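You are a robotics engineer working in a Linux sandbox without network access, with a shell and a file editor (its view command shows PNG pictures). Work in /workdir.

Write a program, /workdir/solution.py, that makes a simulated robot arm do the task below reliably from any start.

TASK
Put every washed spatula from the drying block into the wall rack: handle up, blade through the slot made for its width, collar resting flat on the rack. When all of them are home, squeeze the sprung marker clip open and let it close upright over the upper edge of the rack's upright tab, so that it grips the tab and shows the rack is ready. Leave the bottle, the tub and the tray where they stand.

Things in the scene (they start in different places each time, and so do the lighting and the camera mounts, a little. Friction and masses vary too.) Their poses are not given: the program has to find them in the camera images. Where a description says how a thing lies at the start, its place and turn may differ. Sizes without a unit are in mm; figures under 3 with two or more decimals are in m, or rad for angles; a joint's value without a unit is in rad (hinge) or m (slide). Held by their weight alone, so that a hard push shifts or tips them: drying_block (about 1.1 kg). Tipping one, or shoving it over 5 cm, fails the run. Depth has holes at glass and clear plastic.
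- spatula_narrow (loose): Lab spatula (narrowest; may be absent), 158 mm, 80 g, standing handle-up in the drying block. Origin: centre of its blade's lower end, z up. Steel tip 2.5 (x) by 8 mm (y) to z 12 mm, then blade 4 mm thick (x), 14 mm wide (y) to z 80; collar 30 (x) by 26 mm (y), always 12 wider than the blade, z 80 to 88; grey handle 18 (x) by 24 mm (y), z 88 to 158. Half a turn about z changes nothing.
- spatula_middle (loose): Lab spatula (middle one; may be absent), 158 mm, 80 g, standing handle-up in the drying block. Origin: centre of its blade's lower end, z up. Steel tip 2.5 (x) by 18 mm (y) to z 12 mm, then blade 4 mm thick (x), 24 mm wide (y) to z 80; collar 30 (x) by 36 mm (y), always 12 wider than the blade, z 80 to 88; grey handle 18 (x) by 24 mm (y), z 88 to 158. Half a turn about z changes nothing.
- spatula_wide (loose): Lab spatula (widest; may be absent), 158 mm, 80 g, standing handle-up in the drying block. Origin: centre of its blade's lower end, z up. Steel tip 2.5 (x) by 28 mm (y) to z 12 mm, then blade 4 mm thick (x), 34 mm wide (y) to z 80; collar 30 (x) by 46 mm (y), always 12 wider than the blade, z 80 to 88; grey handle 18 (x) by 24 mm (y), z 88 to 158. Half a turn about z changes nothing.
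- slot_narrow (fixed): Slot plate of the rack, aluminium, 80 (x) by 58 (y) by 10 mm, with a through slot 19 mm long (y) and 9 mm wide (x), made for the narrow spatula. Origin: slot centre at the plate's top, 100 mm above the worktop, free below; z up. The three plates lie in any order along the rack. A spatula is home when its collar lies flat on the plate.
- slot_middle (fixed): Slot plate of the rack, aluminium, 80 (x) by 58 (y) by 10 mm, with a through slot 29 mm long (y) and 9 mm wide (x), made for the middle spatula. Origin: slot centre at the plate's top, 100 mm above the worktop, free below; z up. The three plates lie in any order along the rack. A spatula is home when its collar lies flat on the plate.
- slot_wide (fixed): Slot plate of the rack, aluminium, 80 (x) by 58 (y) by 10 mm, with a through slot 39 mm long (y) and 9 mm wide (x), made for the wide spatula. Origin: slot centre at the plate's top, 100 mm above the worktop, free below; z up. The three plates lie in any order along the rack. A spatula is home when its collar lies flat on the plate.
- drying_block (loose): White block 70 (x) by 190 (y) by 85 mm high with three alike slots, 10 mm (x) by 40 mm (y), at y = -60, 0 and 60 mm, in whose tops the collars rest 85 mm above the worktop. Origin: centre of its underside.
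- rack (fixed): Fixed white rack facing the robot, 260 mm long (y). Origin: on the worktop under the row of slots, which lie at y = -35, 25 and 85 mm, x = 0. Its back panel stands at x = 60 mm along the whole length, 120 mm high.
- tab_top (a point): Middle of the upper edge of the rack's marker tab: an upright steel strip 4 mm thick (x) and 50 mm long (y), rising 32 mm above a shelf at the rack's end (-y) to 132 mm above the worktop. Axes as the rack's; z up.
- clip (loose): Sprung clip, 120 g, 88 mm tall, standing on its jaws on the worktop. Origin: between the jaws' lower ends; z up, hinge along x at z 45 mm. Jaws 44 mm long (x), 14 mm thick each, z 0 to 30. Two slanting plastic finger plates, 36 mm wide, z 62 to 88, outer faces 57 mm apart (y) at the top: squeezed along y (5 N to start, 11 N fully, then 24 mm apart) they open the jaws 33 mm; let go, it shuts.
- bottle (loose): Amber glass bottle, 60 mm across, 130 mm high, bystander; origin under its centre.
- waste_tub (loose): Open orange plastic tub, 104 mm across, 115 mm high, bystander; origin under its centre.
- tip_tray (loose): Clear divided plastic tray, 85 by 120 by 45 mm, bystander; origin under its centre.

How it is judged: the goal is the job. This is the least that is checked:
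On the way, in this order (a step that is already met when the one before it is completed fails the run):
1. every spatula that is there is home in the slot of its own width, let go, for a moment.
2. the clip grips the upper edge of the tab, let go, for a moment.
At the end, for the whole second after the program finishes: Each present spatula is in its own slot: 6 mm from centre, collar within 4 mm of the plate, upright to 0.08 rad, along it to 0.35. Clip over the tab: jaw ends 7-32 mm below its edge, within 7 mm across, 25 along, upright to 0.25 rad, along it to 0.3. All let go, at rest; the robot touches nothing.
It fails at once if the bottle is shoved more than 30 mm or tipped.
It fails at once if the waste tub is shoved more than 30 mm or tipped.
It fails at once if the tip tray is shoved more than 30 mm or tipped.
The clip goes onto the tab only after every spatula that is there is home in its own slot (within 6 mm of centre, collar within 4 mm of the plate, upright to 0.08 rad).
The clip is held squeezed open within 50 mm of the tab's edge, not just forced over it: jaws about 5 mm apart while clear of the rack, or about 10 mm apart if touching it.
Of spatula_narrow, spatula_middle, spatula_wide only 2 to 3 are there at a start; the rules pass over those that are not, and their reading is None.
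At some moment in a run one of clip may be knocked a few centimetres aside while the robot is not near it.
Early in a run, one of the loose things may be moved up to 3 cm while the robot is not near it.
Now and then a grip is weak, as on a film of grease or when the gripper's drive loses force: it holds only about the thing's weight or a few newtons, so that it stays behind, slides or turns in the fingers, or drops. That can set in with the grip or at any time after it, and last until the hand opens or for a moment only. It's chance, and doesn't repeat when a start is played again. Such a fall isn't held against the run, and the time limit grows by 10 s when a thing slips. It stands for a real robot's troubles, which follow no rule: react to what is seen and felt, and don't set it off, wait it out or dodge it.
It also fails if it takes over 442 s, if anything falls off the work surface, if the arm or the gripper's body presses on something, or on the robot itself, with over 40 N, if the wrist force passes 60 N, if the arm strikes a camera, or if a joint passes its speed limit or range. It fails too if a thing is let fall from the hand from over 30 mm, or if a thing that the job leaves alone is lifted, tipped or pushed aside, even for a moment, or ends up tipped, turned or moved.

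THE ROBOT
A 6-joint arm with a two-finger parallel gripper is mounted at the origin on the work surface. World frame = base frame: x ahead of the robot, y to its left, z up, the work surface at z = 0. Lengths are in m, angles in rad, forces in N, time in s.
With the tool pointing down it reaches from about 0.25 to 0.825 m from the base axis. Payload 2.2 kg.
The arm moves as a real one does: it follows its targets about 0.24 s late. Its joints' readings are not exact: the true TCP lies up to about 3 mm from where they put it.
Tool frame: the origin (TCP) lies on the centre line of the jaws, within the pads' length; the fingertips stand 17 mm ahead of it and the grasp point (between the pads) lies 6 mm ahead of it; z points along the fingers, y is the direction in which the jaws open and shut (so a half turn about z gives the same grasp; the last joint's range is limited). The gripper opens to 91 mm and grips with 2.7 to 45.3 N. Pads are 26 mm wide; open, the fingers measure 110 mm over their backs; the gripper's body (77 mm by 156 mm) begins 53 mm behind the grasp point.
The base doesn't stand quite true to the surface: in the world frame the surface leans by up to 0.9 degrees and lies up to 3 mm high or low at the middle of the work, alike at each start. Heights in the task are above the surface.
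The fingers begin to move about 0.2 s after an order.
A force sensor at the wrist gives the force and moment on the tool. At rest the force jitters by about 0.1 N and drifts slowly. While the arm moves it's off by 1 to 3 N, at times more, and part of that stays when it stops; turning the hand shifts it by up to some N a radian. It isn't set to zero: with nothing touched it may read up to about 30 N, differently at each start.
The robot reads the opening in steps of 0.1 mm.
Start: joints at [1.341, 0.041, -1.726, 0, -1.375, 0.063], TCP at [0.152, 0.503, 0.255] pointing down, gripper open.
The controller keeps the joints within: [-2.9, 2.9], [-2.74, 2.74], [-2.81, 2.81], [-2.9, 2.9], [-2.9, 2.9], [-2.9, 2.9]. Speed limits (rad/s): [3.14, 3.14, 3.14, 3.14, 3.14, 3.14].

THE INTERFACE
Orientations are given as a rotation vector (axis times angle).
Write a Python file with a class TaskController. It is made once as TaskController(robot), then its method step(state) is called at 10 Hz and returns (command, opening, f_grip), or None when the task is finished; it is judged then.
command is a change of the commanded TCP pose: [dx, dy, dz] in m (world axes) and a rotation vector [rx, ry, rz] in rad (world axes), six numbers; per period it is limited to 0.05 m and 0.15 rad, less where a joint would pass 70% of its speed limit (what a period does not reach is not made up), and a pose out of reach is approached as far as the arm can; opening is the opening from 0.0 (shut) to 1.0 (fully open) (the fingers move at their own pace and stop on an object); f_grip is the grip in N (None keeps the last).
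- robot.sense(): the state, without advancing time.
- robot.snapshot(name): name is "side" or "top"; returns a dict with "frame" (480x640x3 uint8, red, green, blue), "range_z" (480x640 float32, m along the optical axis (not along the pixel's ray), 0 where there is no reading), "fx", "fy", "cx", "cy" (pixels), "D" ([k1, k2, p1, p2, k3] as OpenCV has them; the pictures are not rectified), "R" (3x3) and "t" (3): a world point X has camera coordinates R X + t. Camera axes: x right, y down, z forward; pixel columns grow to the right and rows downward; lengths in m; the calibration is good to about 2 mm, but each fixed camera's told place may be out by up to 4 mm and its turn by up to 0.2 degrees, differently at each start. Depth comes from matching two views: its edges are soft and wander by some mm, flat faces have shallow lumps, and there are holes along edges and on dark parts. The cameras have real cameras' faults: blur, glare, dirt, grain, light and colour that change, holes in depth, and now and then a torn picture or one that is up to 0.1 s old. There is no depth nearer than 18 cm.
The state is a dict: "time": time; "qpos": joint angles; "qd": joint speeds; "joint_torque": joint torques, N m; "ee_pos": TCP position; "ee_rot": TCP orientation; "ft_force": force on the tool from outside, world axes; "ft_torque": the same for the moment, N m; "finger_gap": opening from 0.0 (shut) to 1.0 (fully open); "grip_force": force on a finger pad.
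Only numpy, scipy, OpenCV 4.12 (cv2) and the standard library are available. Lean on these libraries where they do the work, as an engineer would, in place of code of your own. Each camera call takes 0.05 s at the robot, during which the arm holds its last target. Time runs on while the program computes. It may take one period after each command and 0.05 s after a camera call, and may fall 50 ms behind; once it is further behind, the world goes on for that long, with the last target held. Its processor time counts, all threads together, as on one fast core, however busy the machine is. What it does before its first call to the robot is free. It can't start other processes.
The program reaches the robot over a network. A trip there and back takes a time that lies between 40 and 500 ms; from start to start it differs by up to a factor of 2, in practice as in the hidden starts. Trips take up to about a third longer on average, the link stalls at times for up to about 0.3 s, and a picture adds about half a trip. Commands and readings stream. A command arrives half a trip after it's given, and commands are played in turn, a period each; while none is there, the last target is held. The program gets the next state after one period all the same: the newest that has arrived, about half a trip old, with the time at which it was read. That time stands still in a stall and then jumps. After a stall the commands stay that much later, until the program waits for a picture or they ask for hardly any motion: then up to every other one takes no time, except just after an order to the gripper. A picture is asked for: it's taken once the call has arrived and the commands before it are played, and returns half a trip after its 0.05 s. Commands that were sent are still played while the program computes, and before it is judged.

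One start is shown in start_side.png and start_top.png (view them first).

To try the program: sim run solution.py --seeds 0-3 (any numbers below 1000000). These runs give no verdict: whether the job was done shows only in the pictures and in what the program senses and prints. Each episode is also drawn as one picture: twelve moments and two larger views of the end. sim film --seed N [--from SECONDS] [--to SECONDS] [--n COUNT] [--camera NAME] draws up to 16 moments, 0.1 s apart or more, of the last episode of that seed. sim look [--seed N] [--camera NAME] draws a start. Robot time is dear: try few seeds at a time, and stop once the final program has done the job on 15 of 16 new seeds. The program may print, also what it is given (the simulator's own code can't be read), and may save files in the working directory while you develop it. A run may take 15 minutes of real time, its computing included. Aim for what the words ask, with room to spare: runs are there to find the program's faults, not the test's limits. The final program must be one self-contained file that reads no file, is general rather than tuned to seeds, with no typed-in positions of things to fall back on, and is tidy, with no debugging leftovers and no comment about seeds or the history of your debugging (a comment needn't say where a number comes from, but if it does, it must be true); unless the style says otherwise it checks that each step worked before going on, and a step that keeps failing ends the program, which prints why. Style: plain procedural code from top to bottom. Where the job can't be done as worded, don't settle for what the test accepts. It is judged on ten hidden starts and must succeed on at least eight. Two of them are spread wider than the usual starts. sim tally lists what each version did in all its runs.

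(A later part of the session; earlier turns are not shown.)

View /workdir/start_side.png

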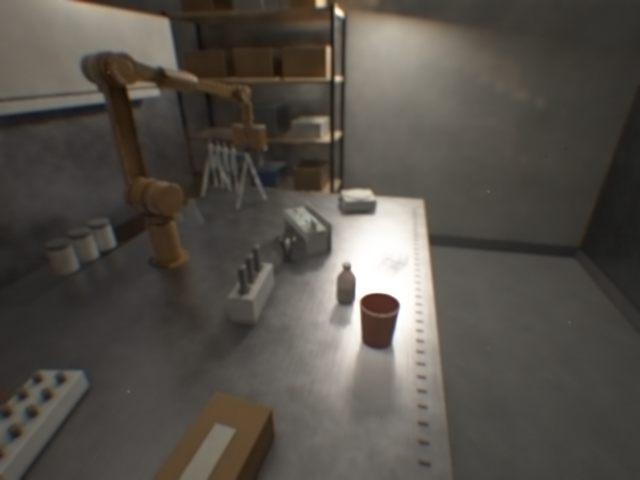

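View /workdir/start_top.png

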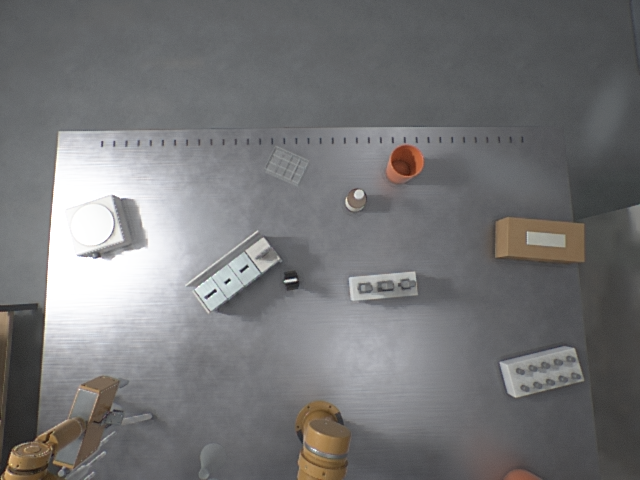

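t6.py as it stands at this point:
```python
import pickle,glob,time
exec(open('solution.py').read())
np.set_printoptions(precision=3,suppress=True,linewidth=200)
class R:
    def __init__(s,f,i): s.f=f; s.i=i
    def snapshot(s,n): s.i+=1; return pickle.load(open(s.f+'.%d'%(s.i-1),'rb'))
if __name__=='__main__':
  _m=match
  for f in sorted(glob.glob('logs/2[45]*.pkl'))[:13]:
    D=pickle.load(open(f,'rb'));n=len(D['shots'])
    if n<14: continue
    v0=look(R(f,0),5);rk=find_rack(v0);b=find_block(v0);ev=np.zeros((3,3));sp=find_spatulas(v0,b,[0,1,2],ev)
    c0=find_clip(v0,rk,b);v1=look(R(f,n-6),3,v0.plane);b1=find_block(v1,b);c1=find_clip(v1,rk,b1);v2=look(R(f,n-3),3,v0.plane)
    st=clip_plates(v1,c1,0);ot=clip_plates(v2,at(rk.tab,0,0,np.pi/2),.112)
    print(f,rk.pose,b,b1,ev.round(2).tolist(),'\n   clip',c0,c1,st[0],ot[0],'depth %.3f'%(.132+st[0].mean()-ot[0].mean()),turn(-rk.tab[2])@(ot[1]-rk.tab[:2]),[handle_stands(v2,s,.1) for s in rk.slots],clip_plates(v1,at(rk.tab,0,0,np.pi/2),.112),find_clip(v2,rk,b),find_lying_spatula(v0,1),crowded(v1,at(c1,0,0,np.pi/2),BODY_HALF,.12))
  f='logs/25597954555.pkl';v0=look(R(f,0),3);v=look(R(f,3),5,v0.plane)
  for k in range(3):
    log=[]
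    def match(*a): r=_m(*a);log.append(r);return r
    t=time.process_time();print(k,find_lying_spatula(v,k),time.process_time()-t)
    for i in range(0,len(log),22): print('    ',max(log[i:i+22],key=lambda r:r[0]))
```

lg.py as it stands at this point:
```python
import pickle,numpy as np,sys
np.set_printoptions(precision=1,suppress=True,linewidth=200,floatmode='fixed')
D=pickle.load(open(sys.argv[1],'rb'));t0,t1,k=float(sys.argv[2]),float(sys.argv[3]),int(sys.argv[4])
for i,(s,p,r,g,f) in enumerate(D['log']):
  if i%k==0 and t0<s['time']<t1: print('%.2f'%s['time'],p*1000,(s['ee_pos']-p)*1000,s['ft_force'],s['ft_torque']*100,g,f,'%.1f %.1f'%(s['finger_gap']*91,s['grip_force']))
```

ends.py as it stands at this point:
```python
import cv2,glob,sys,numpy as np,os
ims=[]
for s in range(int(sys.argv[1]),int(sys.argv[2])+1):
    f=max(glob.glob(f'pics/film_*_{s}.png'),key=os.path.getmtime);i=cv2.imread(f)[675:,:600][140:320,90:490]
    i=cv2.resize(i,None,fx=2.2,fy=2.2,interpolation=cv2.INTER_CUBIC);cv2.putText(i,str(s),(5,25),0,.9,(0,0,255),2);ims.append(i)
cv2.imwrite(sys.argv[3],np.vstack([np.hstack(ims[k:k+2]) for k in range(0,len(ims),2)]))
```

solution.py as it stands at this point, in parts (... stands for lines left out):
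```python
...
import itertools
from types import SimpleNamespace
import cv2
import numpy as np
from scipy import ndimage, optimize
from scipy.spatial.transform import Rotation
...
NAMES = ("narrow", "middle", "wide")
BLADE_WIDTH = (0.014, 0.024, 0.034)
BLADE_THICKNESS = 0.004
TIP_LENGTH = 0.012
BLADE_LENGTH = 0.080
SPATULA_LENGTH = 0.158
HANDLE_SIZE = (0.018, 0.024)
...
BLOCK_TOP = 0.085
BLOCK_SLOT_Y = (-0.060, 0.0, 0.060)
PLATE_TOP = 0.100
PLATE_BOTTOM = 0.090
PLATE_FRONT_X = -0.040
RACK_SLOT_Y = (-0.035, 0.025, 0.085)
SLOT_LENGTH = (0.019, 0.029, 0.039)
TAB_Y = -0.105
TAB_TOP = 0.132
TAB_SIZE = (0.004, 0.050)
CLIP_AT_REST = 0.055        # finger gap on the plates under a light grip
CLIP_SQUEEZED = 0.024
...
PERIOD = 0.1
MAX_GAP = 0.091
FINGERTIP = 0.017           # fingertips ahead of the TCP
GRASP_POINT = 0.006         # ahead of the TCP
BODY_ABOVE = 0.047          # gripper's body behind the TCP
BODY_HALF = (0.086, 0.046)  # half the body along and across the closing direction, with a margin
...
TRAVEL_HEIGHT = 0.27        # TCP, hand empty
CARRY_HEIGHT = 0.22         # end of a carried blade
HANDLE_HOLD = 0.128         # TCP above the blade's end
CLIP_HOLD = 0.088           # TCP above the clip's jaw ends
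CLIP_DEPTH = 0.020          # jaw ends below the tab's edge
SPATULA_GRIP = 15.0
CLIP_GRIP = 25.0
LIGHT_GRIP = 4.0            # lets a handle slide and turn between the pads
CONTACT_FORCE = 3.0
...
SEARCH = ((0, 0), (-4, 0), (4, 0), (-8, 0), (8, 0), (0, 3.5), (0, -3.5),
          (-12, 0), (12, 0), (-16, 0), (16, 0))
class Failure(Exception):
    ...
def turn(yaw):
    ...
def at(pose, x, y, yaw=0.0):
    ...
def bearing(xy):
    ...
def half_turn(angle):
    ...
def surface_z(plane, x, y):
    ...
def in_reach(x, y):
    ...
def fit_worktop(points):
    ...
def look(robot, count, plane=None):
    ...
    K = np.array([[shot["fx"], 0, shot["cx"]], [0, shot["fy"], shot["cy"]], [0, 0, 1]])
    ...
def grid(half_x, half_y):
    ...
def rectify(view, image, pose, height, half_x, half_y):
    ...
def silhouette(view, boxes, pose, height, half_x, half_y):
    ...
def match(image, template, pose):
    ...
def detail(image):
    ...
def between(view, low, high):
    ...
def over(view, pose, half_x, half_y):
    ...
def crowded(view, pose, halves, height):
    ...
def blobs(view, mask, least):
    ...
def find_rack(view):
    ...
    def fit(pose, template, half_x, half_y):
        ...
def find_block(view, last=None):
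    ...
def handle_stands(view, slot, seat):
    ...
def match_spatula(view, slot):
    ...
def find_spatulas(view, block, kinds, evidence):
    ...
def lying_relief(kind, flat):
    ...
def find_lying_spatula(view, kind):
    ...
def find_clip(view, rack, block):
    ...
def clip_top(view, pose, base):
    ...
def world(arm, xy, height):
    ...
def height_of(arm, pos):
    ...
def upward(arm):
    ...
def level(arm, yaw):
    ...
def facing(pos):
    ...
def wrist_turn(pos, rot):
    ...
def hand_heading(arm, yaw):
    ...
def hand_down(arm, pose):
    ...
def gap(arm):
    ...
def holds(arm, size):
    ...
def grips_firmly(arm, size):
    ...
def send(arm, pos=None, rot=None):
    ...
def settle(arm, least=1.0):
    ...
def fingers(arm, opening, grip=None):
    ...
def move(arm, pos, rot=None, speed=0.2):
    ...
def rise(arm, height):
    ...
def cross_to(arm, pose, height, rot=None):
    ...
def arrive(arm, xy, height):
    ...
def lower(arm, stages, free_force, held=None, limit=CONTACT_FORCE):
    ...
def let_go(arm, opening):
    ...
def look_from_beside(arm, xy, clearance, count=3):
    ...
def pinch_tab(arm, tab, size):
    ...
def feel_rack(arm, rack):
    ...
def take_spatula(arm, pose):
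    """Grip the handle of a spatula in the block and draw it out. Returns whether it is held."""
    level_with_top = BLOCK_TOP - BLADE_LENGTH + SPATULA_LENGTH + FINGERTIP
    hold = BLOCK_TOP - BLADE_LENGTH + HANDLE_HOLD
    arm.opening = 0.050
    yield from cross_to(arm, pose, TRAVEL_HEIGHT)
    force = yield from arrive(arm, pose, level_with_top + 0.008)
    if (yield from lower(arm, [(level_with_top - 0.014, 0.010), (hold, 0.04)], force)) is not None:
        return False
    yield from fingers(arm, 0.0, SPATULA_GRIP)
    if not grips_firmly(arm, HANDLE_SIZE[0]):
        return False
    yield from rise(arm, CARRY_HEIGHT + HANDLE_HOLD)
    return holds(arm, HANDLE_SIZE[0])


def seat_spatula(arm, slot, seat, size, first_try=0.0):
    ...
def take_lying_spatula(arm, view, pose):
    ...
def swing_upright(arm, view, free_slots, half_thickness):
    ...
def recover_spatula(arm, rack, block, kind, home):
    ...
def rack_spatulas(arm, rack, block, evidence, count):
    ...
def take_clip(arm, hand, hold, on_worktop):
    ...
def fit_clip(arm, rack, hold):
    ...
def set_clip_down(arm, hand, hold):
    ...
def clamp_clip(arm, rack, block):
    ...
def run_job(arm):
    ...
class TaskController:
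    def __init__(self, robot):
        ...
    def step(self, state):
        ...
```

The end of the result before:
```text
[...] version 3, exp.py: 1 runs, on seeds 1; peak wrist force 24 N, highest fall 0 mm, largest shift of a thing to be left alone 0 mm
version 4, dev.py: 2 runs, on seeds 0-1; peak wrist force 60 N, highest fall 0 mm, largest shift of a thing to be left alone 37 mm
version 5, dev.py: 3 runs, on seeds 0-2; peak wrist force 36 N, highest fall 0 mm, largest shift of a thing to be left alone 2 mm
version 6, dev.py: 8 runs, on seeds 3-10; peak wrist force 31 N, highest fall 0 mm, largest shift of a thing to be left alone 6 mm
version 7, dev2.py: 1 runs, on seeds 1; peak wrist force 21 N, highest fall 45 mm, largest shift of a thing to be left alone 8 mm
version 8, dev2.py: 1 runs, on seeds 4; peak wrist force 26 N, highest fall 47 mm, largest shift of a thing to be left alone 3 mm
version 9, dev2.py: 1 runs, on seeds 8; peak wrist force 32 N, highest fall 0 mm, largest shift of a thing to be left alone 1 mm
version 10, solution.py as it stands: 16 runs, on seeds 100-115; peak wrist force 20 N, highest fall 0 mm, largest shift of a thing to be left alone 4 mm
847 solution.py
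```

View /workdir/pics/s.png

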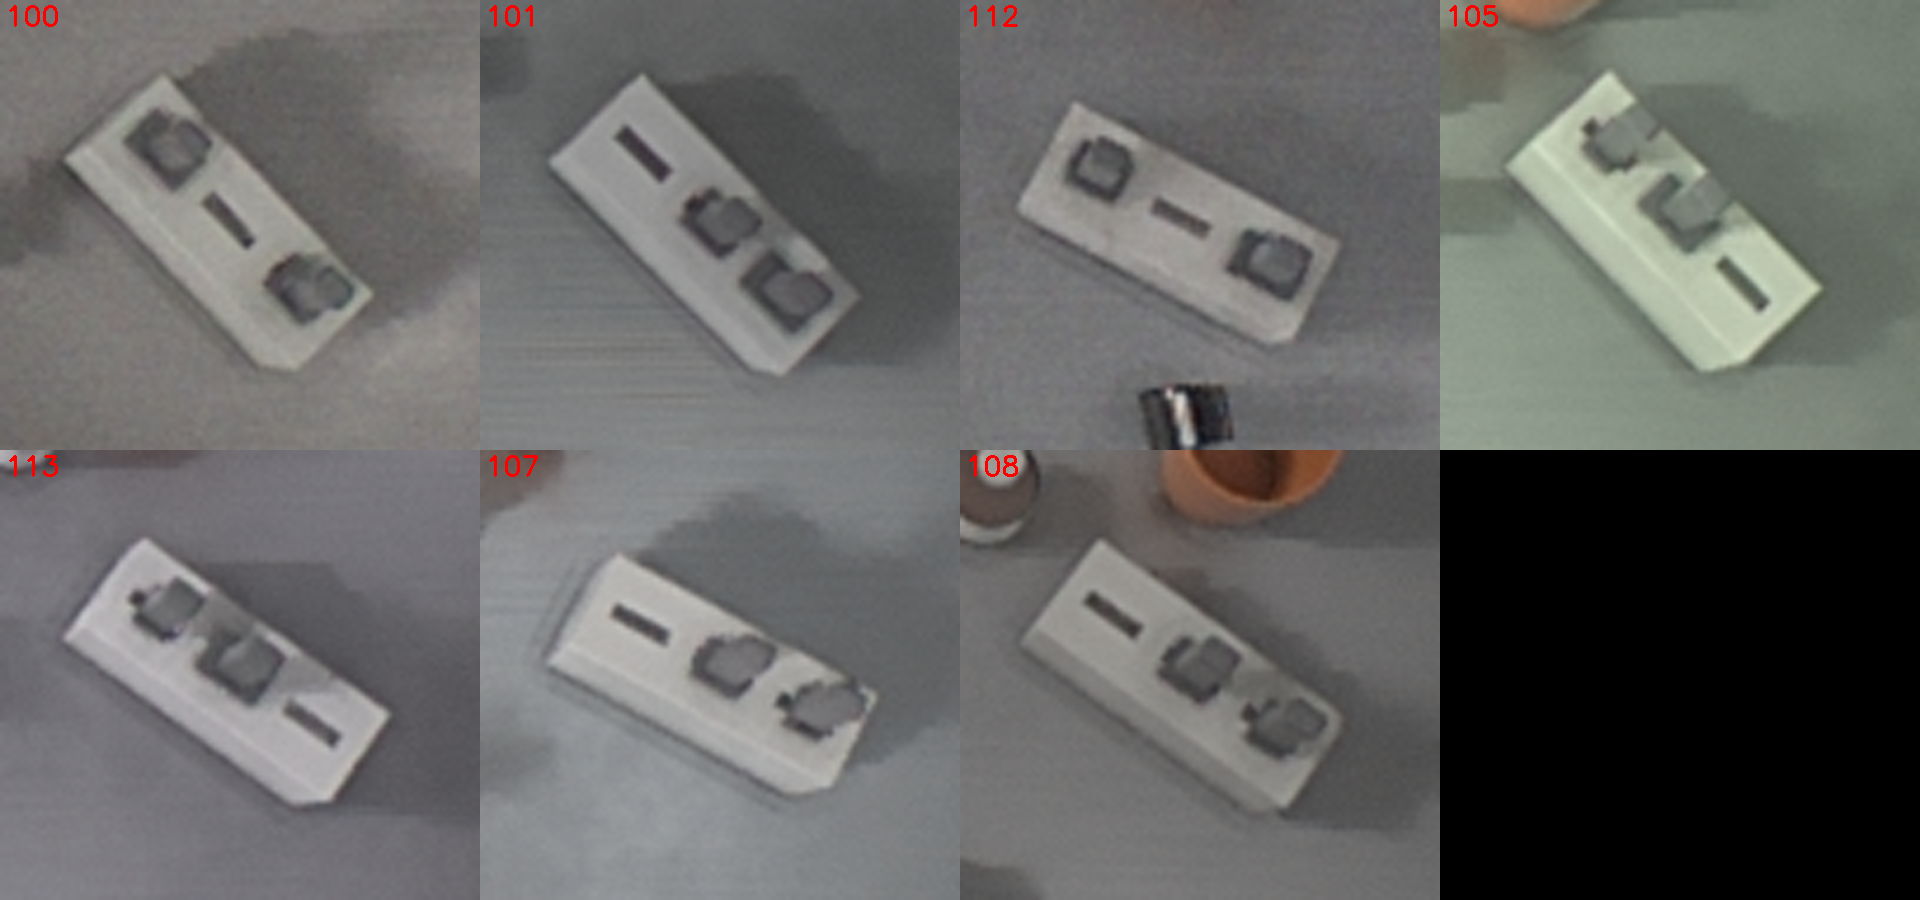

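```bash
cd /workdir; cat > t8.py <<'E'
from t6 import *
for f in sorted(glob.glob('logs/2[456]*.pkl')):
    D=pickle.load(open(f,'rb'));L=D['log'];n=len(D['shots'])
    if n<14: continue
    v0=look(R(f,5),3);v1=look(R(f,n-6),3,v0.plane);b=find_block(v0)
    def shift(p,z,hx,hy):
        A=np.log(rectify(v0,v0.grey,p,z,hx+.012,hy+.012)+20);B=np.log(rectify(v1,v1.grey,p,z,hx,hy)+20)
        s,q=match(detail(A),detail(B),p);return (turn(-p[2])@(p[:2]-q[:2])*1000).round(1)
    oth=[shift(np.array([*x.pose[:2],0]),.12,.04,.04) for x in blobs(v0,between(v0,.095,.14),30) if x.pose[0]>.63 and abs(x.pose[1]+.18)<.17 and np.hypot(*(x.pose-b)[:2])>.1]
    pk=[]
    for i in range(1,len(L)):
        if L[i-1][3]==.05 and L[i][3]==0:
            F=np.array([l[0]['ft_force'] for l in L[i:i+35]])-L[i][0]['ft_force'];G=np.array([l[0]['finger_gap']*91 for l in L[i:i+35]]);k=np.hypot(F[:,0],F[:,1]).argmax();pk.append((int(k),round(float(np.hypot(*F[k,:2])),1),round(float(G[k]))))
    print(f,'block ends',shift(at(b,0,-.085),.085,.045,.02),shift(at(b,0,.085),.085,.045,.02),'others',oth,pk)
E
python3 t8.py
```

```text
logs/24973593448.pkl block ends [ 1.4 -0.6] [1.4 2. ] others [array([0., 0.]), array([ 0. , -0.2])] [(24, 3.1, 18), (25, 1.2, 18), (21, 2.3, 18)]
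logs/24973637310.pkl block ends [-2.2  0.2] [-1.6 -0.2] others [array([-0.2, -0.2]), array([ 0. , -0.2])] [(26, 1.9, 18), (25, 2.3, 18), (30, 1.2, 18)]
logs/24973780359.pkl block ends [12.4  0.8] [ 0.4 -1.6] others [array([-0.2,  0.2]), array([ 0.2, -0.2]), array([-0.2, -0.4])] [(27, 1.4, 18), (26, 1.2, 18), (34, 2.0, 18)]
logs/25193815299.pkl block ends [11.  -0.2] [ 0.4 -0.4] others [array([ 1.4, -0.4]), array([-0.4,  0.2])] [(29, 1.4, 18), (32, 1.0, 18), (10, 1.6, 18)]
logs/25193815321.pkl block ends [-9.2  7.4] [-3.8  0.2] others [array([0., 0.]), array([0.2, 0.2])] [(24, 3.0, 18), (33, 1.3, 18)]
logs/25193832827.pkl block ends [ 11.2 -11. ] [-1.6 -0.2] others [array([-0.2, -0.2]), array([ 0. , -0.2])] [(34, 0.9, 18), (25, 2.4, 18), (26, 2.3, 18)]
logs/25193903753.pkl block ends [-0.4  0. ] [-12.4  -1.2] others [array([0.2, 0.2]), array([-10.2, -12.4])] [(25, 2.1, 18), (25, 2.0, 18)]
logs/25299387828.pkl block ends [0.8 0.4] [ 0.4 -0.2] others [array([-0.2, -0.2]), array([0.2, 0. ])] [(33, 1.4, 18), (28, 1.8, 18)]
logs/25322588194.pkl block ends [ 9.6 -0.6] [-2.4 -0.6] others [array([0., 0.]), array([ 0.2, -0.2])] [(24, 1.4, 18), (24, 1.9, 18)]
logs/25332747490.pkl block ends [ 6.8 -0.2] [ 5.8 -1.8] others [array([ 0. , -0.2]), array([0. , 0.2])] [(23, 2.2, 18), (23, 2.3, 18), (23, 2.6, 18)]
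logs/25336431455.pkl block ends [ 0.2 -0.8] [ 0.4 -0.8] others [array([-0.2, -0.2]), array([0.2, 0. ])] [(34, 1.3, 0), (24, 4.3, 18), (25, 1.4, 18)]
logs/26018100525.pkl block ends [-0.6  0. ] [-2.4 -0.2] others [array([-0.2, -0.2]), array([0.2, 0. ])] [(23, 2.9, 18), (23, 2.2, 18)]
logs/26238892520.pkl block ends [ 9.6 -0.4] [-1.  -1.8] others [array([-0.2,  0. ]), array([ 0. , -0.2])] [(34, 1.4, 18), (31, 2.0, 18), (30, 1.8, 18)]
```

```bash
cd /workdir; python3 - <<'E'
s=open('solution.py').read()
s=s.replace('''        return False
    yield from rise(arm, CARRY_HEIGHT + HANDLE_HOLD)
''','''        return False
    # A quick start makes the arm swerve, and the blade would drag the block along.
    yield from move(arm, arm.pos + upward(arm) * (BLADE_LENGTH + 0.005), speed=0.022)
    yield from rise(arm, CARRY_HEIGHT + HANDLE_HOLD)
''')
open('solution.py','w').write(s)
E
cat solution.py dev_tail.py > dev.py; sim run dev.py --seeds 9; sim tally | tail -2; f=$(ls -t logs/*.pkl | head -1); python3 lg.py $f 52 62 2
```

```text
seed 9: ran (216.54 s, 1.72 s of it while the program computed)
  peaks (forces smoothed over 0.04 s; joint_speed as a share of its limit): {'wrist_N': 14.5, 'joint_speed': 0.29}
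  printed:
    /workdir/logs/27296042330.pkl
    Done: the spatulas are home and the clip is on the tab.
seed 9 drawn, picture: /workdir/pics/film_44_9.png
1 run
version 11, dev.py: 1 runs, on seeds 9; peak wrist force 14 N, highest fall 0 mm, largest shift of a thing to be left alone 2 mm
The program as it stands hasn't run.
52.22 [ 597.1 -200.2  131.9] [0.3 0.7 1.0] [-3.6 -2.4 -4.9] [ 6.9 -9.8 -0.6] 0.05 20.0 50.0 0.0
52.42 [ 597.1 -200.2  131.9] [0.3 0.8 0.9] [-3.6 -2.4 -4.8] [ 8.5 -8.6 -0.5] 0.0 15.0 50.0 0.0
52.65 [ 597.1 -200.2  131.9] [0.3 0.8 0.8] [-3.5 -2.4 -4.8] [ 7.4 -8.6 -0.8] 0.0 15.0 50.0 0.0
52.84 [ 597.1 -200.2  131.9] [0.3 0.8 0.8] [-3.5 -2.3 -4.8] [ 8.4 -9.8 -1.4] 0.0 15.0 50.0 0.0
53.02 [ 597.1 -200.2  131.9] [0.1 0.3 0.8] [-3.4 -2.5 -5.1] [ 7.8 -9.1  0.2] 0.0 15.0 48.7 0.0
53.24 [ 597.1 -200.2  131.9] [0.1 0.2 0.8] [-3.5 -2.3 -5.0] [ 7.6 -9.5 -1.0] 0.0 15.0 27.1 0.0
53.45 [ 597.1 -200.2  131.9] [0.1 0.2 0.8] [-3.7 -2.3 -4.2] [10.3 -3.6 -0.1] 0.0 15.0 17.8 15.0
53.62 [ 597.1 -200.2  131.9] [0.1 0.2 0.8] [-3.7 -2.3 -4.2] [10.7 -4.1 -0.6] 0.0 15.0 17.8 15.0
53.83 [ 597.1 -200.2  131.9] [0.1 0.2 0.8] [-3.7 -2.4 -4.2] [ 9.9 -3.4 -0.4] 0.0 15.0 17.8 15.0
54.04 [ 597.1 -200.2  132.5] [0.1 0.2 0.3] [-3.7 -2.4 -4.3] [ 9.5 -4.6 -1.0] 0.0 15.0 17.8 15.0
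54.24 [ 597.1 -200.2  134.1] [ 0.1  0.2 -1.4] [-3.7 -2.3 -4.2] [11.1 -3.4 -0.0] 0.0 15.0 17.8 15.0
54.44 [ 597.1 -200.1  136.8] [ 0.1  0.1 -4.0] [-3.7 -2.3 -4.2] [ 9.6 -4.9 -1.0] 0.0 15.0 17.8 15.0
54.63 [ 597.1 -200.1  140.5] [ 0.0  0.1 -7.7] [-3.8 -2.2 -4.2] [ 8.8 -4.2 -0.9] 0.0 15.0 17.8 15.0
54.82 [ 597.2 -200.1  145.0] [  0.0   0.1 -12.2] [-3.7 -2.3 -4.3] [10.0 -4.1 -0.4] 0.0 15.0 17.8 15.0
55.03 [ 597.2 -200.1  150.3] [ -0.9   0.3 -17.5] [-3.6 -2.5 -5.3] [  6.7 -13.2   0.1] 0.0 15.0 17.8 15.0
55.23 [ 597.2 -200.0  156.2] [ -2.4   0.7 -21.3] [-1.9 -2.3 -6.6] [  0.3 -52.0   2.3] 0.0 15.0 17.8 15.0
55.40 [ 597.3 -200.0  162.6] [ -1.9   0.5 -22.0] [-3.3 -2.3 -6.4] [  8.6 -10.0  -0.3] 0.0 15.0 17.8 15.0
55.64 [ 597.3 -199.9  169.3] [ -0.5   0.0 -20.9] [-3.5 -2.2 -6.5] [ 8.7 -8.6 -0.6] 0.0 15.0 17.8 15.0
55.81 [ 597.3 -199.9  176.1] [ -0.3  -0.1 -22.7] [-2.9 -2.1 -6.6] [  8.5 -10.5  -0.6] 0.0 15.0 17.8 15.0
56.02 [ 597.3 -199.8  182.9] [ -0.2  -0.2 -23.0] [-3.2 -2.2 -6.1] [  7.3 -10.0  -0.8] 0.0 15.0 17.8 15.0
56.22 [ 597.4 -199.8  189.5] [ -0.1  -0.3 -23.0] [-3.7 -2.0 -6.2] [ 8.8 -9.1  0.1] 0.0 15.0 17.8 15.0
56.40 [ 597.4 -199.7  195.7] [ -0.1  -0.3 -23.0] [-3.6 -2.5 -6.3] [  8.9 -10.5  -0.5] 0.0 15.0 17.8 15.0
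56.62 [ 597.4 -199.7  201.3] [ -0.1  -0.4 -20.9] [-3.5 -2.4 -6.1] [  8.5 -10.1  -1.0] 0.0 15.0 17.8 15.0
56.81 [ 597.5 -199.7  206.2] [ -0.2  -0.4 -19.7] [-3.8 -2.3 -6.1] [  7.4 -10.8  -0.1] 0.0 15.0 17.8 15.0
57.03 [ 597.5 -199.6  210.3] [ -0.2  -0.5 -16.7] [-3.4 -2.4 -5.8] [  8.2 -10.6  -1.0] 0.0 15.0 17.8 15.0
57.21 [ 597.5 -199.6  213.5] [  0.0   0.1 -14.8] [-3.4 -2.2 -6.0] [  8.5 -10.1  -0.9] 0.0 15.0 17.8 15.0
57.43 [ 597.5 -199.6  215.7] [  0.1   0.4 -11.0] [-3.6 -2.7 -5.8] [ 8.8 -9.7 -0.9] 0.0 15.0 17.8 15.0
57.58 [ 597.5 -199.6  216.8] [ 0.1  0.5 -8.8] [-3.5 -2.1 -6.4] [ 8.0 -9.3 -0.8] 0.0 15.0 17.8 15.0
57.83 [ 597.5 -199.6  219.6] [ 0.1  0.5 -6.8] [-3.6 -2.2 -5.8] [  8.0 -10.6  -2.0] 0.0 15.0 17.8 15.0
58.03 [ 597.6 -199.4  239.4] [  0.1   0.3 -24.4] [-3.5 -2.3 -6.0] [ 7.5 -8.9 -0.8] 0.0 15.0 17.8 15.0
58.23 [ 597.8 -199.2  272.7] [ -0.1   0.1 -56.6] [-3.6 -2.2 -6.3] [  8.3 -10.8  -0.9] 0.0 15.0 17.8 15.0
58.44 [ 597.9 -199.0  308.9] [ -0.4  -0.1 -91.1] [-2.9 -2.4 -6.2] [  8.4 -10.8  -1.8] 0.0 15.0 17.8 15.0
58.64 [ 598.1 -198.8  336.6] [  -0.6   -0.2 -109.4] [-4.0 -2.7 -6.6] [ 8.1 -9.8 -0.9] 0.0 15.0 17.8 15.0
58.84 [ 598.1 -198.7  346.9] [ -0.2  -0.2 -95.3] [-2.6 -2.3 -6.6] [  8.2 -10.8   0.2] 0.0 15.0 17.8 15.0
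58.98 [ 597.8 -190.7  346.9] [  0.6  -8.2 -71.8] [-3.5 -1.7 -6.0] [ 7.3 -9.4 -1.1] 0.0 15.0 17.8 15.0
59.23 [ 596.8 -167.1  346.7] [  1.9 -31.5 -31.1] [-2.7 -2.2 -5.4] [ 8.4 -8.9 -0.3] 0.0 15.0 17.8 15.0
59.42 [ 595.3 -129.7  346.5] [  3.4 -68.8  -8.3] [-3.9 -2.2 -6.0] [  9.0 -10.2  -0.3] 0.0 15.0 17.8 15.0
59.64 [593.3 -80.8 346.1] [   4.9 -114.9   -0.3] [-3.5 -2.6 -6.4] [ 5.9 -8.3 -0.4] 0.0 15.0 17.8 15.0
59.84 [591.0 -24.0 345.7] [   8.8 -158.6    6.1] [-2.7 -2.0 -5.8] [  4.5 -10.5  -1.2] 0.0 15.0 17.8 15.0
60.04 [588.5  37.1 345.3] [   7.9 -191.1    3.8] [-3.3 -1.5 -5.8] [  6.1 -10.3  -1.3] 0.0 15.0 17.8 15.0
60.22 [586.0  98.1 344.9] [   8.9 -217.1    3.2] [-3.7 -2.6 -5.5] [ 6.6 -8.6 -2.0] 0.0 15.0 17.8 15.0
60.43 [583.7 155.0 344.5] [   9.2 -220.0    3.4] [-3.5 -2.7 -5.6] [ 7.5 -8.4 -3.5] 0.0 15.0 17.8 15.0
60.58 [581.7 203.8 344.2] [   9.6 -226.4    3.5] [-4.6 -1.4 -4.9] [ 8.2 -8.7 -2.6] 0.0 15.0 17.8 15.0
60.84 [580.2 241.3 344.0] [   7.2 -186.5    3.5] [-3.0 -1.5 -6.3] [10.6 -8.4 -3.3] 0.0 15.0 17.8 15.0
61.03 [579.2 264.8 343.8] [   3.3 -154.1    1.3] [-3.1 -1.4 -5.3] [11.0 -5.5 -3.5] 0.0 15.0 17.8 15.0
61.22 [578.9 272.8 343.8] [   2.5 -112.0    1.2] [-2.3 -1.3 -5.9] [11.2 -4.7 -5.0] 0.0 15.0 17.8 15.0
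61.42 [578.9 272.8 333.5] [  0.6 -63.8  11.2] [-3.0 -1.2 -6.1] [12.6 -6.5 -5.0] 0.0 15.0 17.8 15.0
61.64 [578.9 272.8 308.8] [  0.2 -26.8  36.2] [-3.9 -1.7 -5.2] [14.4 -4.6 -4.8] 0.0 15.0 17.8 15.0
61.82 [578.9 272.8 284.0] [ 0.3 -8.9 60.5] [-2.9 -2.0 -5.7] [14.6 -5.0 -5.5] 0.0 15.0 17.8 15.0
```

```bash
cd /workdir; sim run solution.py --seeds 200-207 | grep -v "drawn\|printed:"
```

```text
seed 200: ran (182.78 s, 1.43 s of it while the program computed)
  peaks (forces smoothed over 0.04 s; joint_speed as a share of its limit): {'wrist_N': 19.65, 'joint_speed': 0.29}
    Done: the spatulas are home and the clip is on the tab.
seed 201: ran (187.37 s, 1.26 s of it while the program computed)
  peaks (forces smoothed over 0.04 s; joint_speed as a share of its limit): {'wrist_N': 16.67, 'joint_speed': 0.29}
    Done: the spatulas are home and the clip is on the tab.
seed 202: ran (222.03 s, 1.12 s of it while the program computed)
  peaks (forces smoothed over 0.04 s; joint_speed as a share of its limit): {'wrist_N': 14.12, 'joint_speed': 0.29}
    Done: the spatulas are home and the clip is on the tab.
seed 203: ran (186.07 s, 0.8 s of it while the program computed)
  peaks (forces smoothed over 0.04 s; joint_speed as a share of its limit): {'wrist_N': 13.82, 'joint_speed': 0.29}
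    Done: the spatulas are home and the clip is on the tab.
seed 204: ran (233.56 s, 1.32 s of it while the program computed)
  peaks (forces smoothed over 0.04 s; joint_speed as a share of its limit): {'wrist_N': 18.2, 'joint_speed': 0.29}
    Done: the spatulas are home and the clip is on the tab.
seed 205: ran (218.54 s, 1.32 s of it while the program computed)
  peaks (forces smoothed over 0.04 s; joint_speed as a share of its limit): {'wrist_N': 14.3, 'joint_speed': 0.28}
    Done: the spatulas are home and the clip is on the tab.
seed 206: ran (174.83 s, 1.35 s of it while the program computed)
  peaks (forces smoothed over 0.04 s; joint_speed as a share of its limit): {'wrist_N': 16.84, 'joint_speed': 0.29}
    Done: the spatulas are home and the clip is on the tab.
seed 207: ran (235.02 s, 1.57 s of it while the program computed)
  peaks (forces smoothed over 0.04 s; joint_speed as a share of its limit): {'wrist_N': 15.89, 'joint_speed': 0.29}
    Done: the spatulas are home and the clip is on the tab.
8 run
```

```bash
cd /workdir; sim run solution.py --seeds 208-215 | grep -v "drawn\|printed:"; sim tally | tail -1; python3 ends.py 200 207 pics/e1.png; python3 ends.py 208 215 pics/e2.png
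```

View /workdir/pics/e1.png

View /workdir/pics/e2.png

```text
seed 208: ran (180.93 s, 1.11 s of it while the program computed)
  peaks (forces smoothed over 0.04 s; joint_speed as a share of its limit): {'wrist_N': 14.71, 'joint_speed': 0.29}
    Done: the spatulas are home and the clip is on the tab.
seed 209: ran (179.68 s, 1.08 s of it while the program computed)
  peaks (forces smoothed over 0.04 s; joint_speed as a share of its limit): {'wrist_N': 17.66, 'joint_speed': 0.29}
    Done: the spatulas are home and the clip is on the tab.
seed 210: ran (237.29 s, 1.15 s of it while the program computed)
  peaks (forces smoothed over 0.04 s; joint_speed as a share of its limit): {'wrist_N': 15.62, 'joint_speed': 0.29}
    Done: the spatulas are home and the clip is on the tab.
seed 211: ran (190.38 s, 1.0 s of it while the program computed)
  peaks (forces smoothed over 0.04 s; joint_speed as a share of its limit): {'wrist_N': 18.21, 'joint_speed': 0.29}
    Done: the spatulas are home and the clip is on the tab.
seed 212: ran (231.28 s, 1.02 s of it while the program computed)
  peaks (forces smoothed over 0.04 s; joint_speed as a share of its limit): {'wrist_N': 13.49, 'joint_speed': 0.29}
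    Done: the spatulas are home and the clip is on the tab.
seed 213: ran (222.61 s, 1.13 s of it while the program computed)
  peaks (forces smoothed over 0.04 s; joint_speed as a share of its limit): {'wrist_N': 17.18, 'joint_speed': 0.29}
    Done: the spatulas are home and the clip is on the tab.
seed 214: ran (234.47 s, 1.37 s of it while the program computed)
  peaks (forces smoothed over 0.04 s; joint_speed as a share of its limit): {'wrist_N': 17.41, 'joint_speed': 0.29}
    Done: the spatulas are home and the clip is on the tab.
seed 215: ran (227.85 s, 1.5 s of it while the program computed)
  peaks (forces smoothed over 0.04 s; joint_speed as a share of its limit): {'wrist_N': 16.72, 'joint_speed': 0.3}
    Done: the spatulas are home and the clip is on the tab.
8 run
version 12, solution.py as it stands: 16 runs, on seeds 200-215; peak wrist force 20 N, highest fall 0 mm, largest shift of a thing to be left alone 2 mm
```

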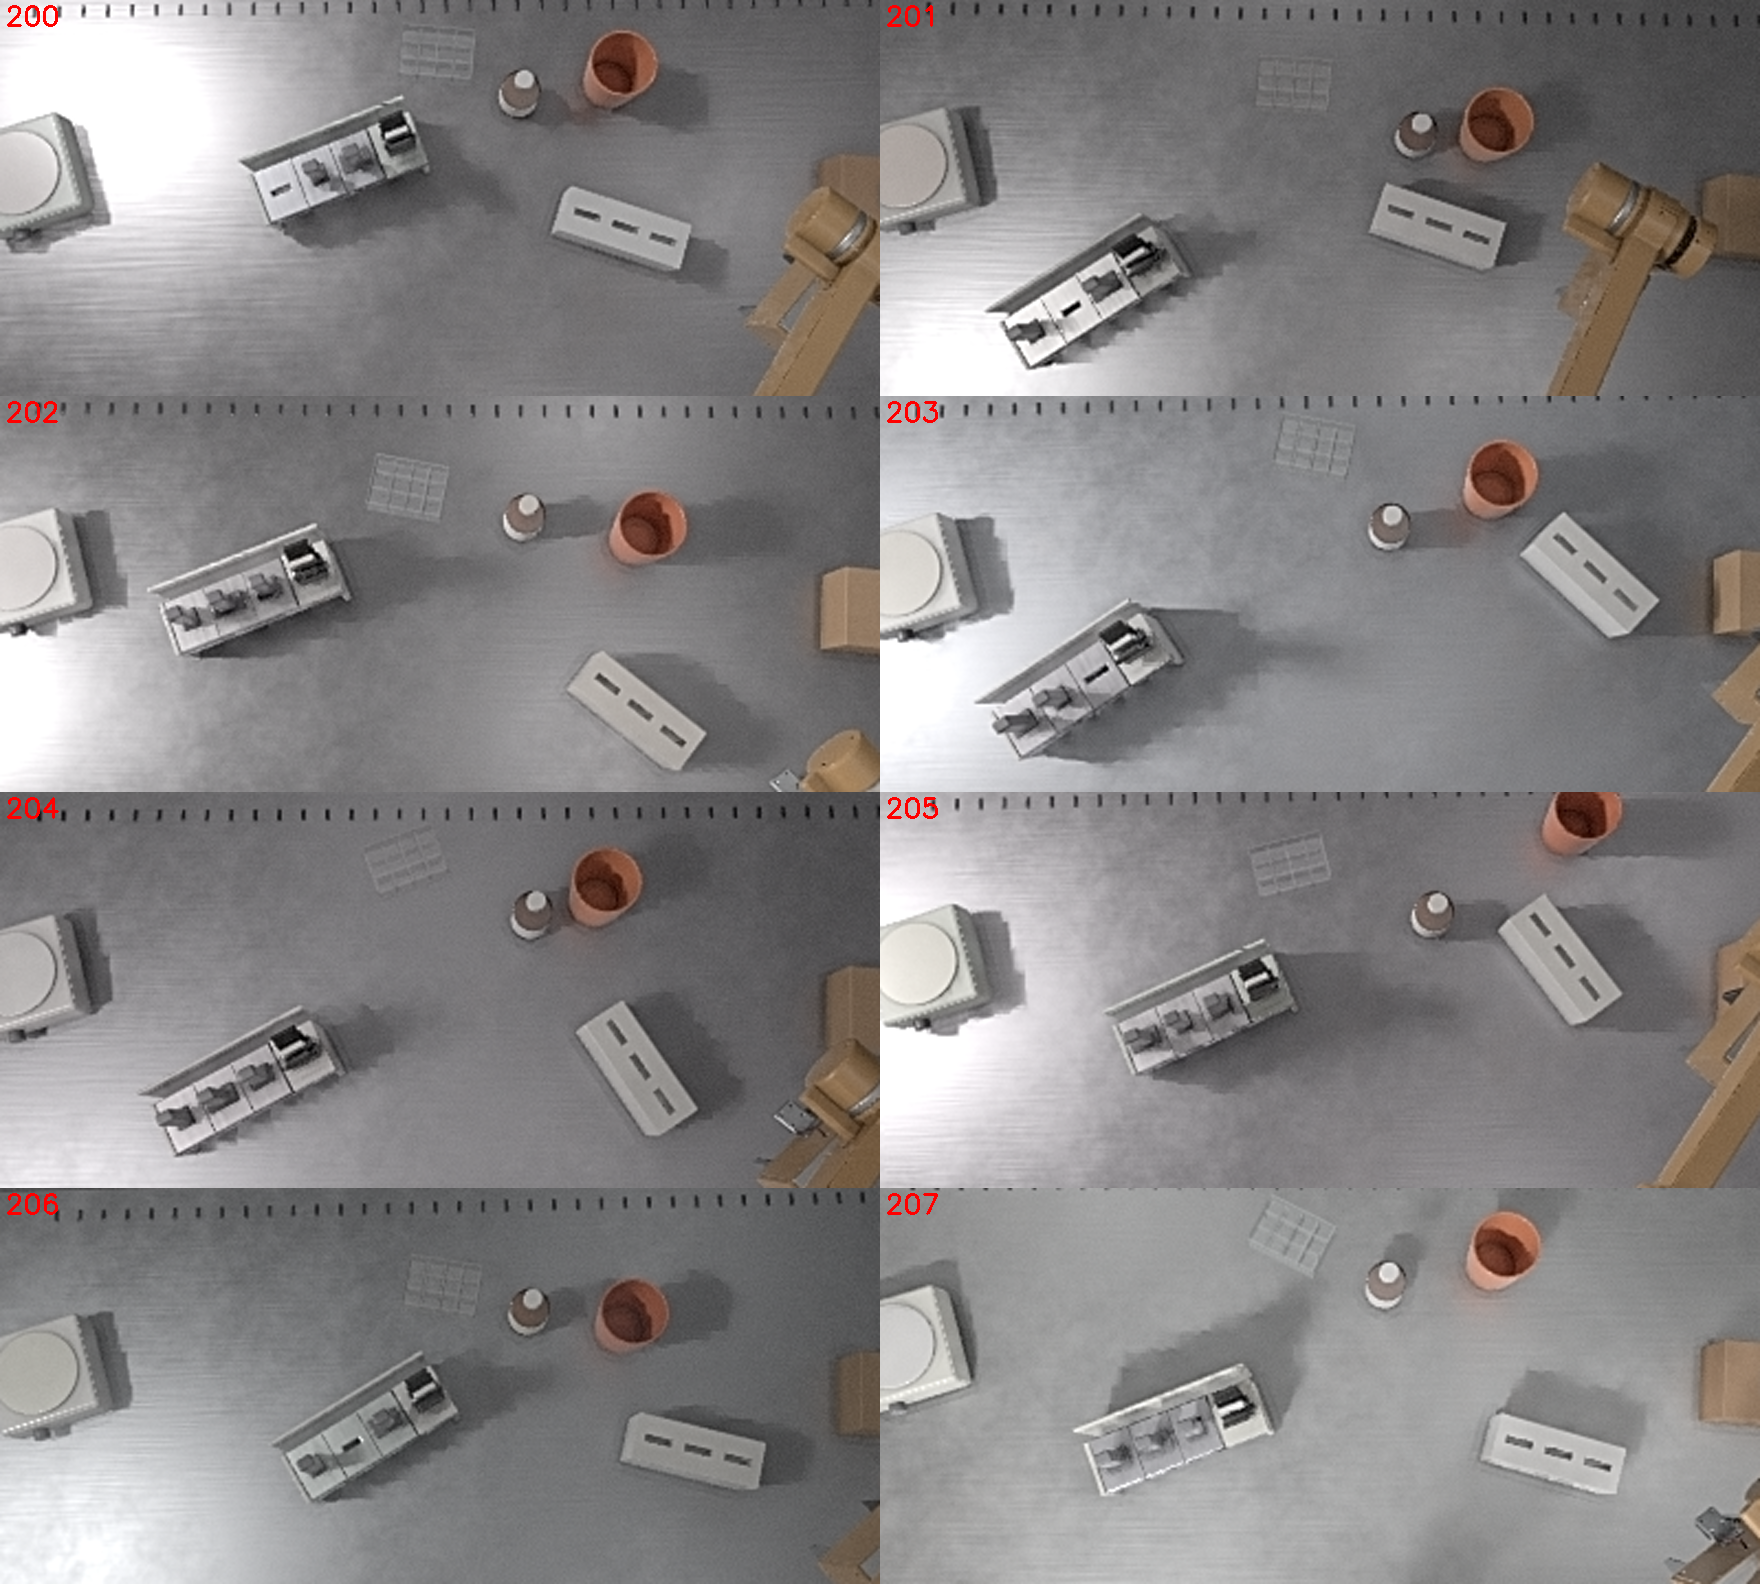

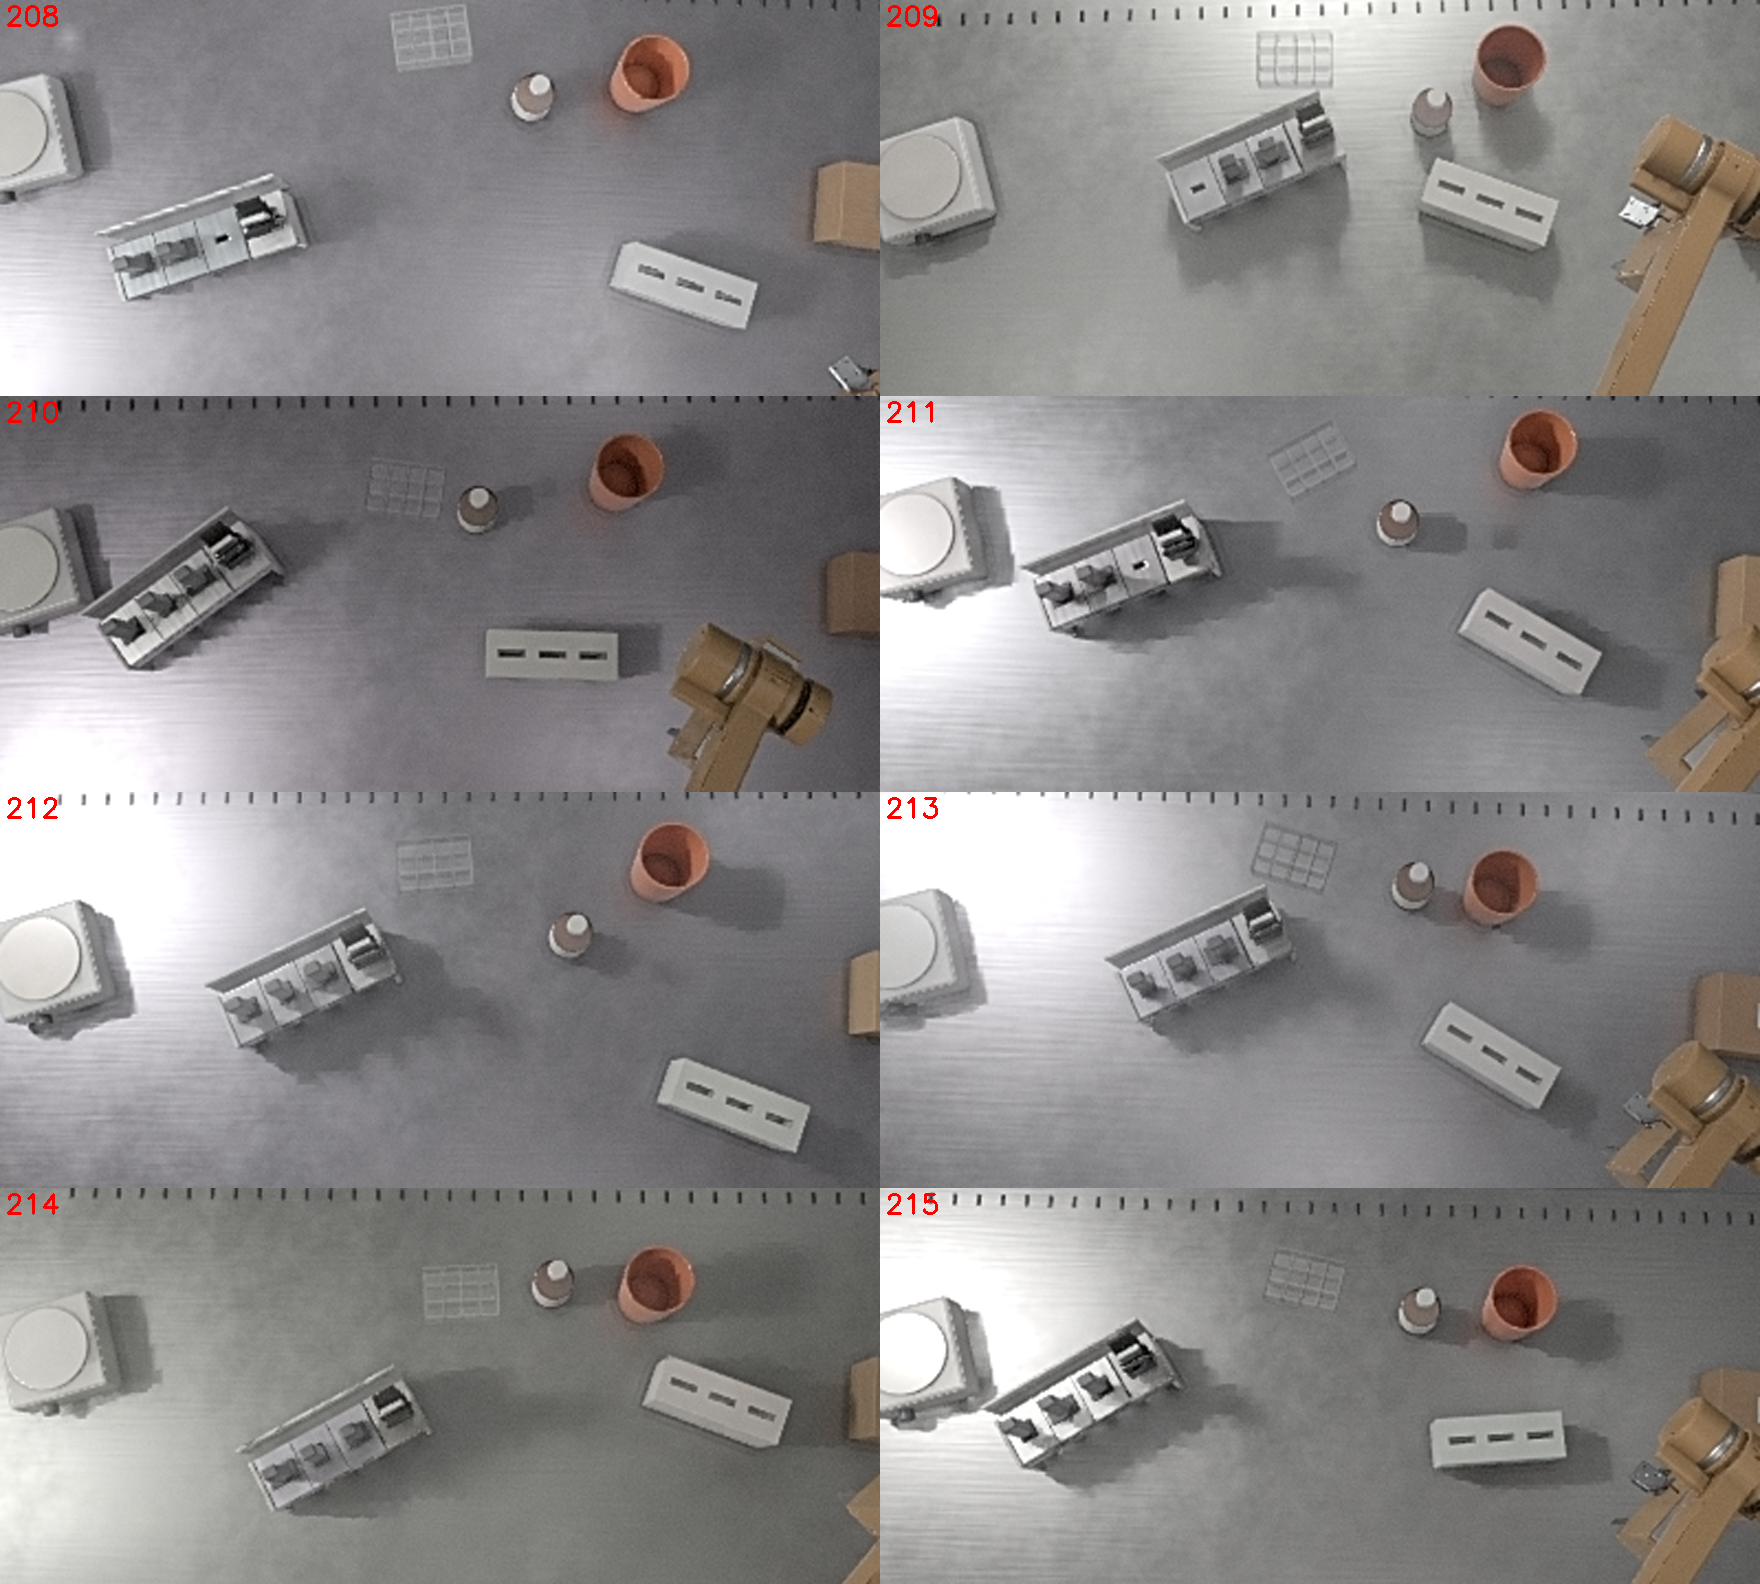

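```bash
cd /workdir; for s in 200 201 206 208 209 211 203; do p=$(sim look --seed $s --camera top | awk '{print $2}'); cp $p pics/s$s.png; done; python3 - <<'E'
import cv2,numpy as np
ims=[]
for s,(x,y) in {200:(624,226),201:(558,226),206:(695,262),208:(687,284),209:(608,202),211:(652,244),203:(712,176)}.items():
    i=cv2.imread(f'pics/s{s}.png');k=i.shape[1]/600;u,v=int((x/2.2+90)*k),int((y/2.2+140)*k);r=int(45*k)
    c=cv2.resize(i[v-r:v+r,u-r:u+r+6],(480,450),interpolation=cv2.INTER_CUBIC);cv2.putText(c,str(s),(5,25),0,.9,(0,0,255),2);ims.append(c)
ims.append(ims[0]*0);cv2.imwrite('pics/s.png',np.vstack([np.hstack(ims[:4]),np.hstack(ims[4:])]))
E
mkdir -p scratch; for f in *.py *.sh; do [ $f != solution.py ] && mv $f scratch/; done; mv old data logs scratch/; rm -rf __pycache__; ls
```

View /workdir/pics/s.png

```text
pics
scratch
solution.py
start_side.png
start_top.png
```

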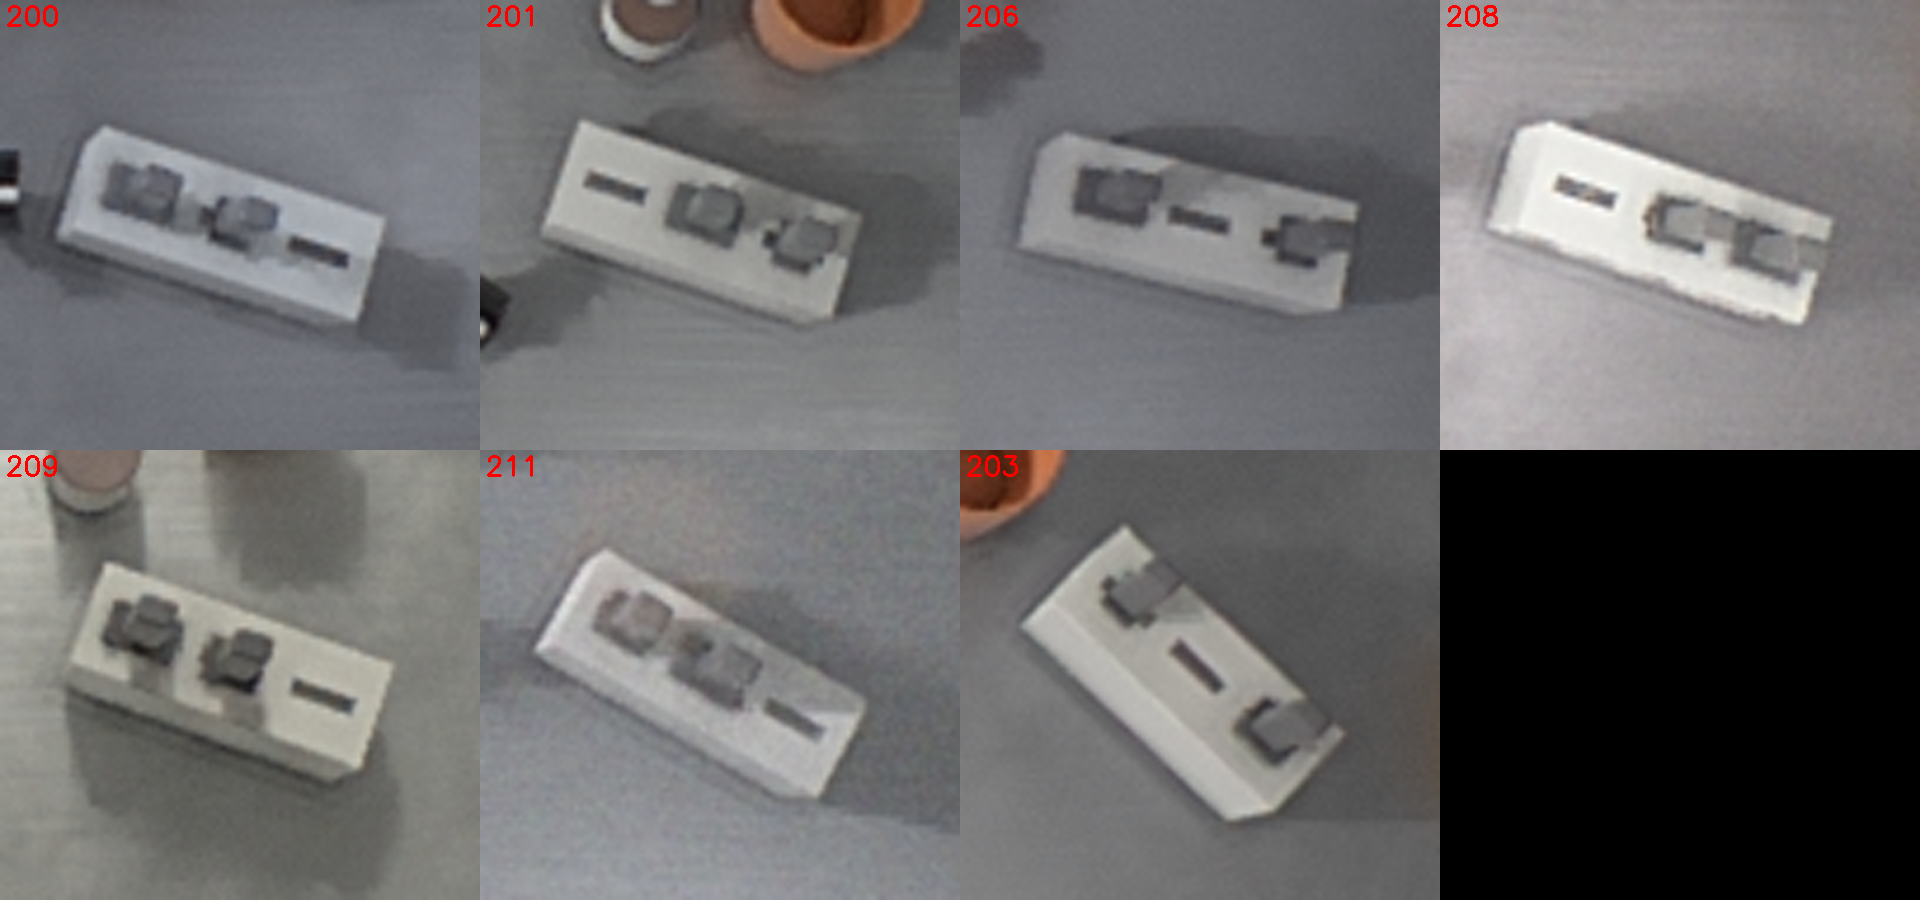

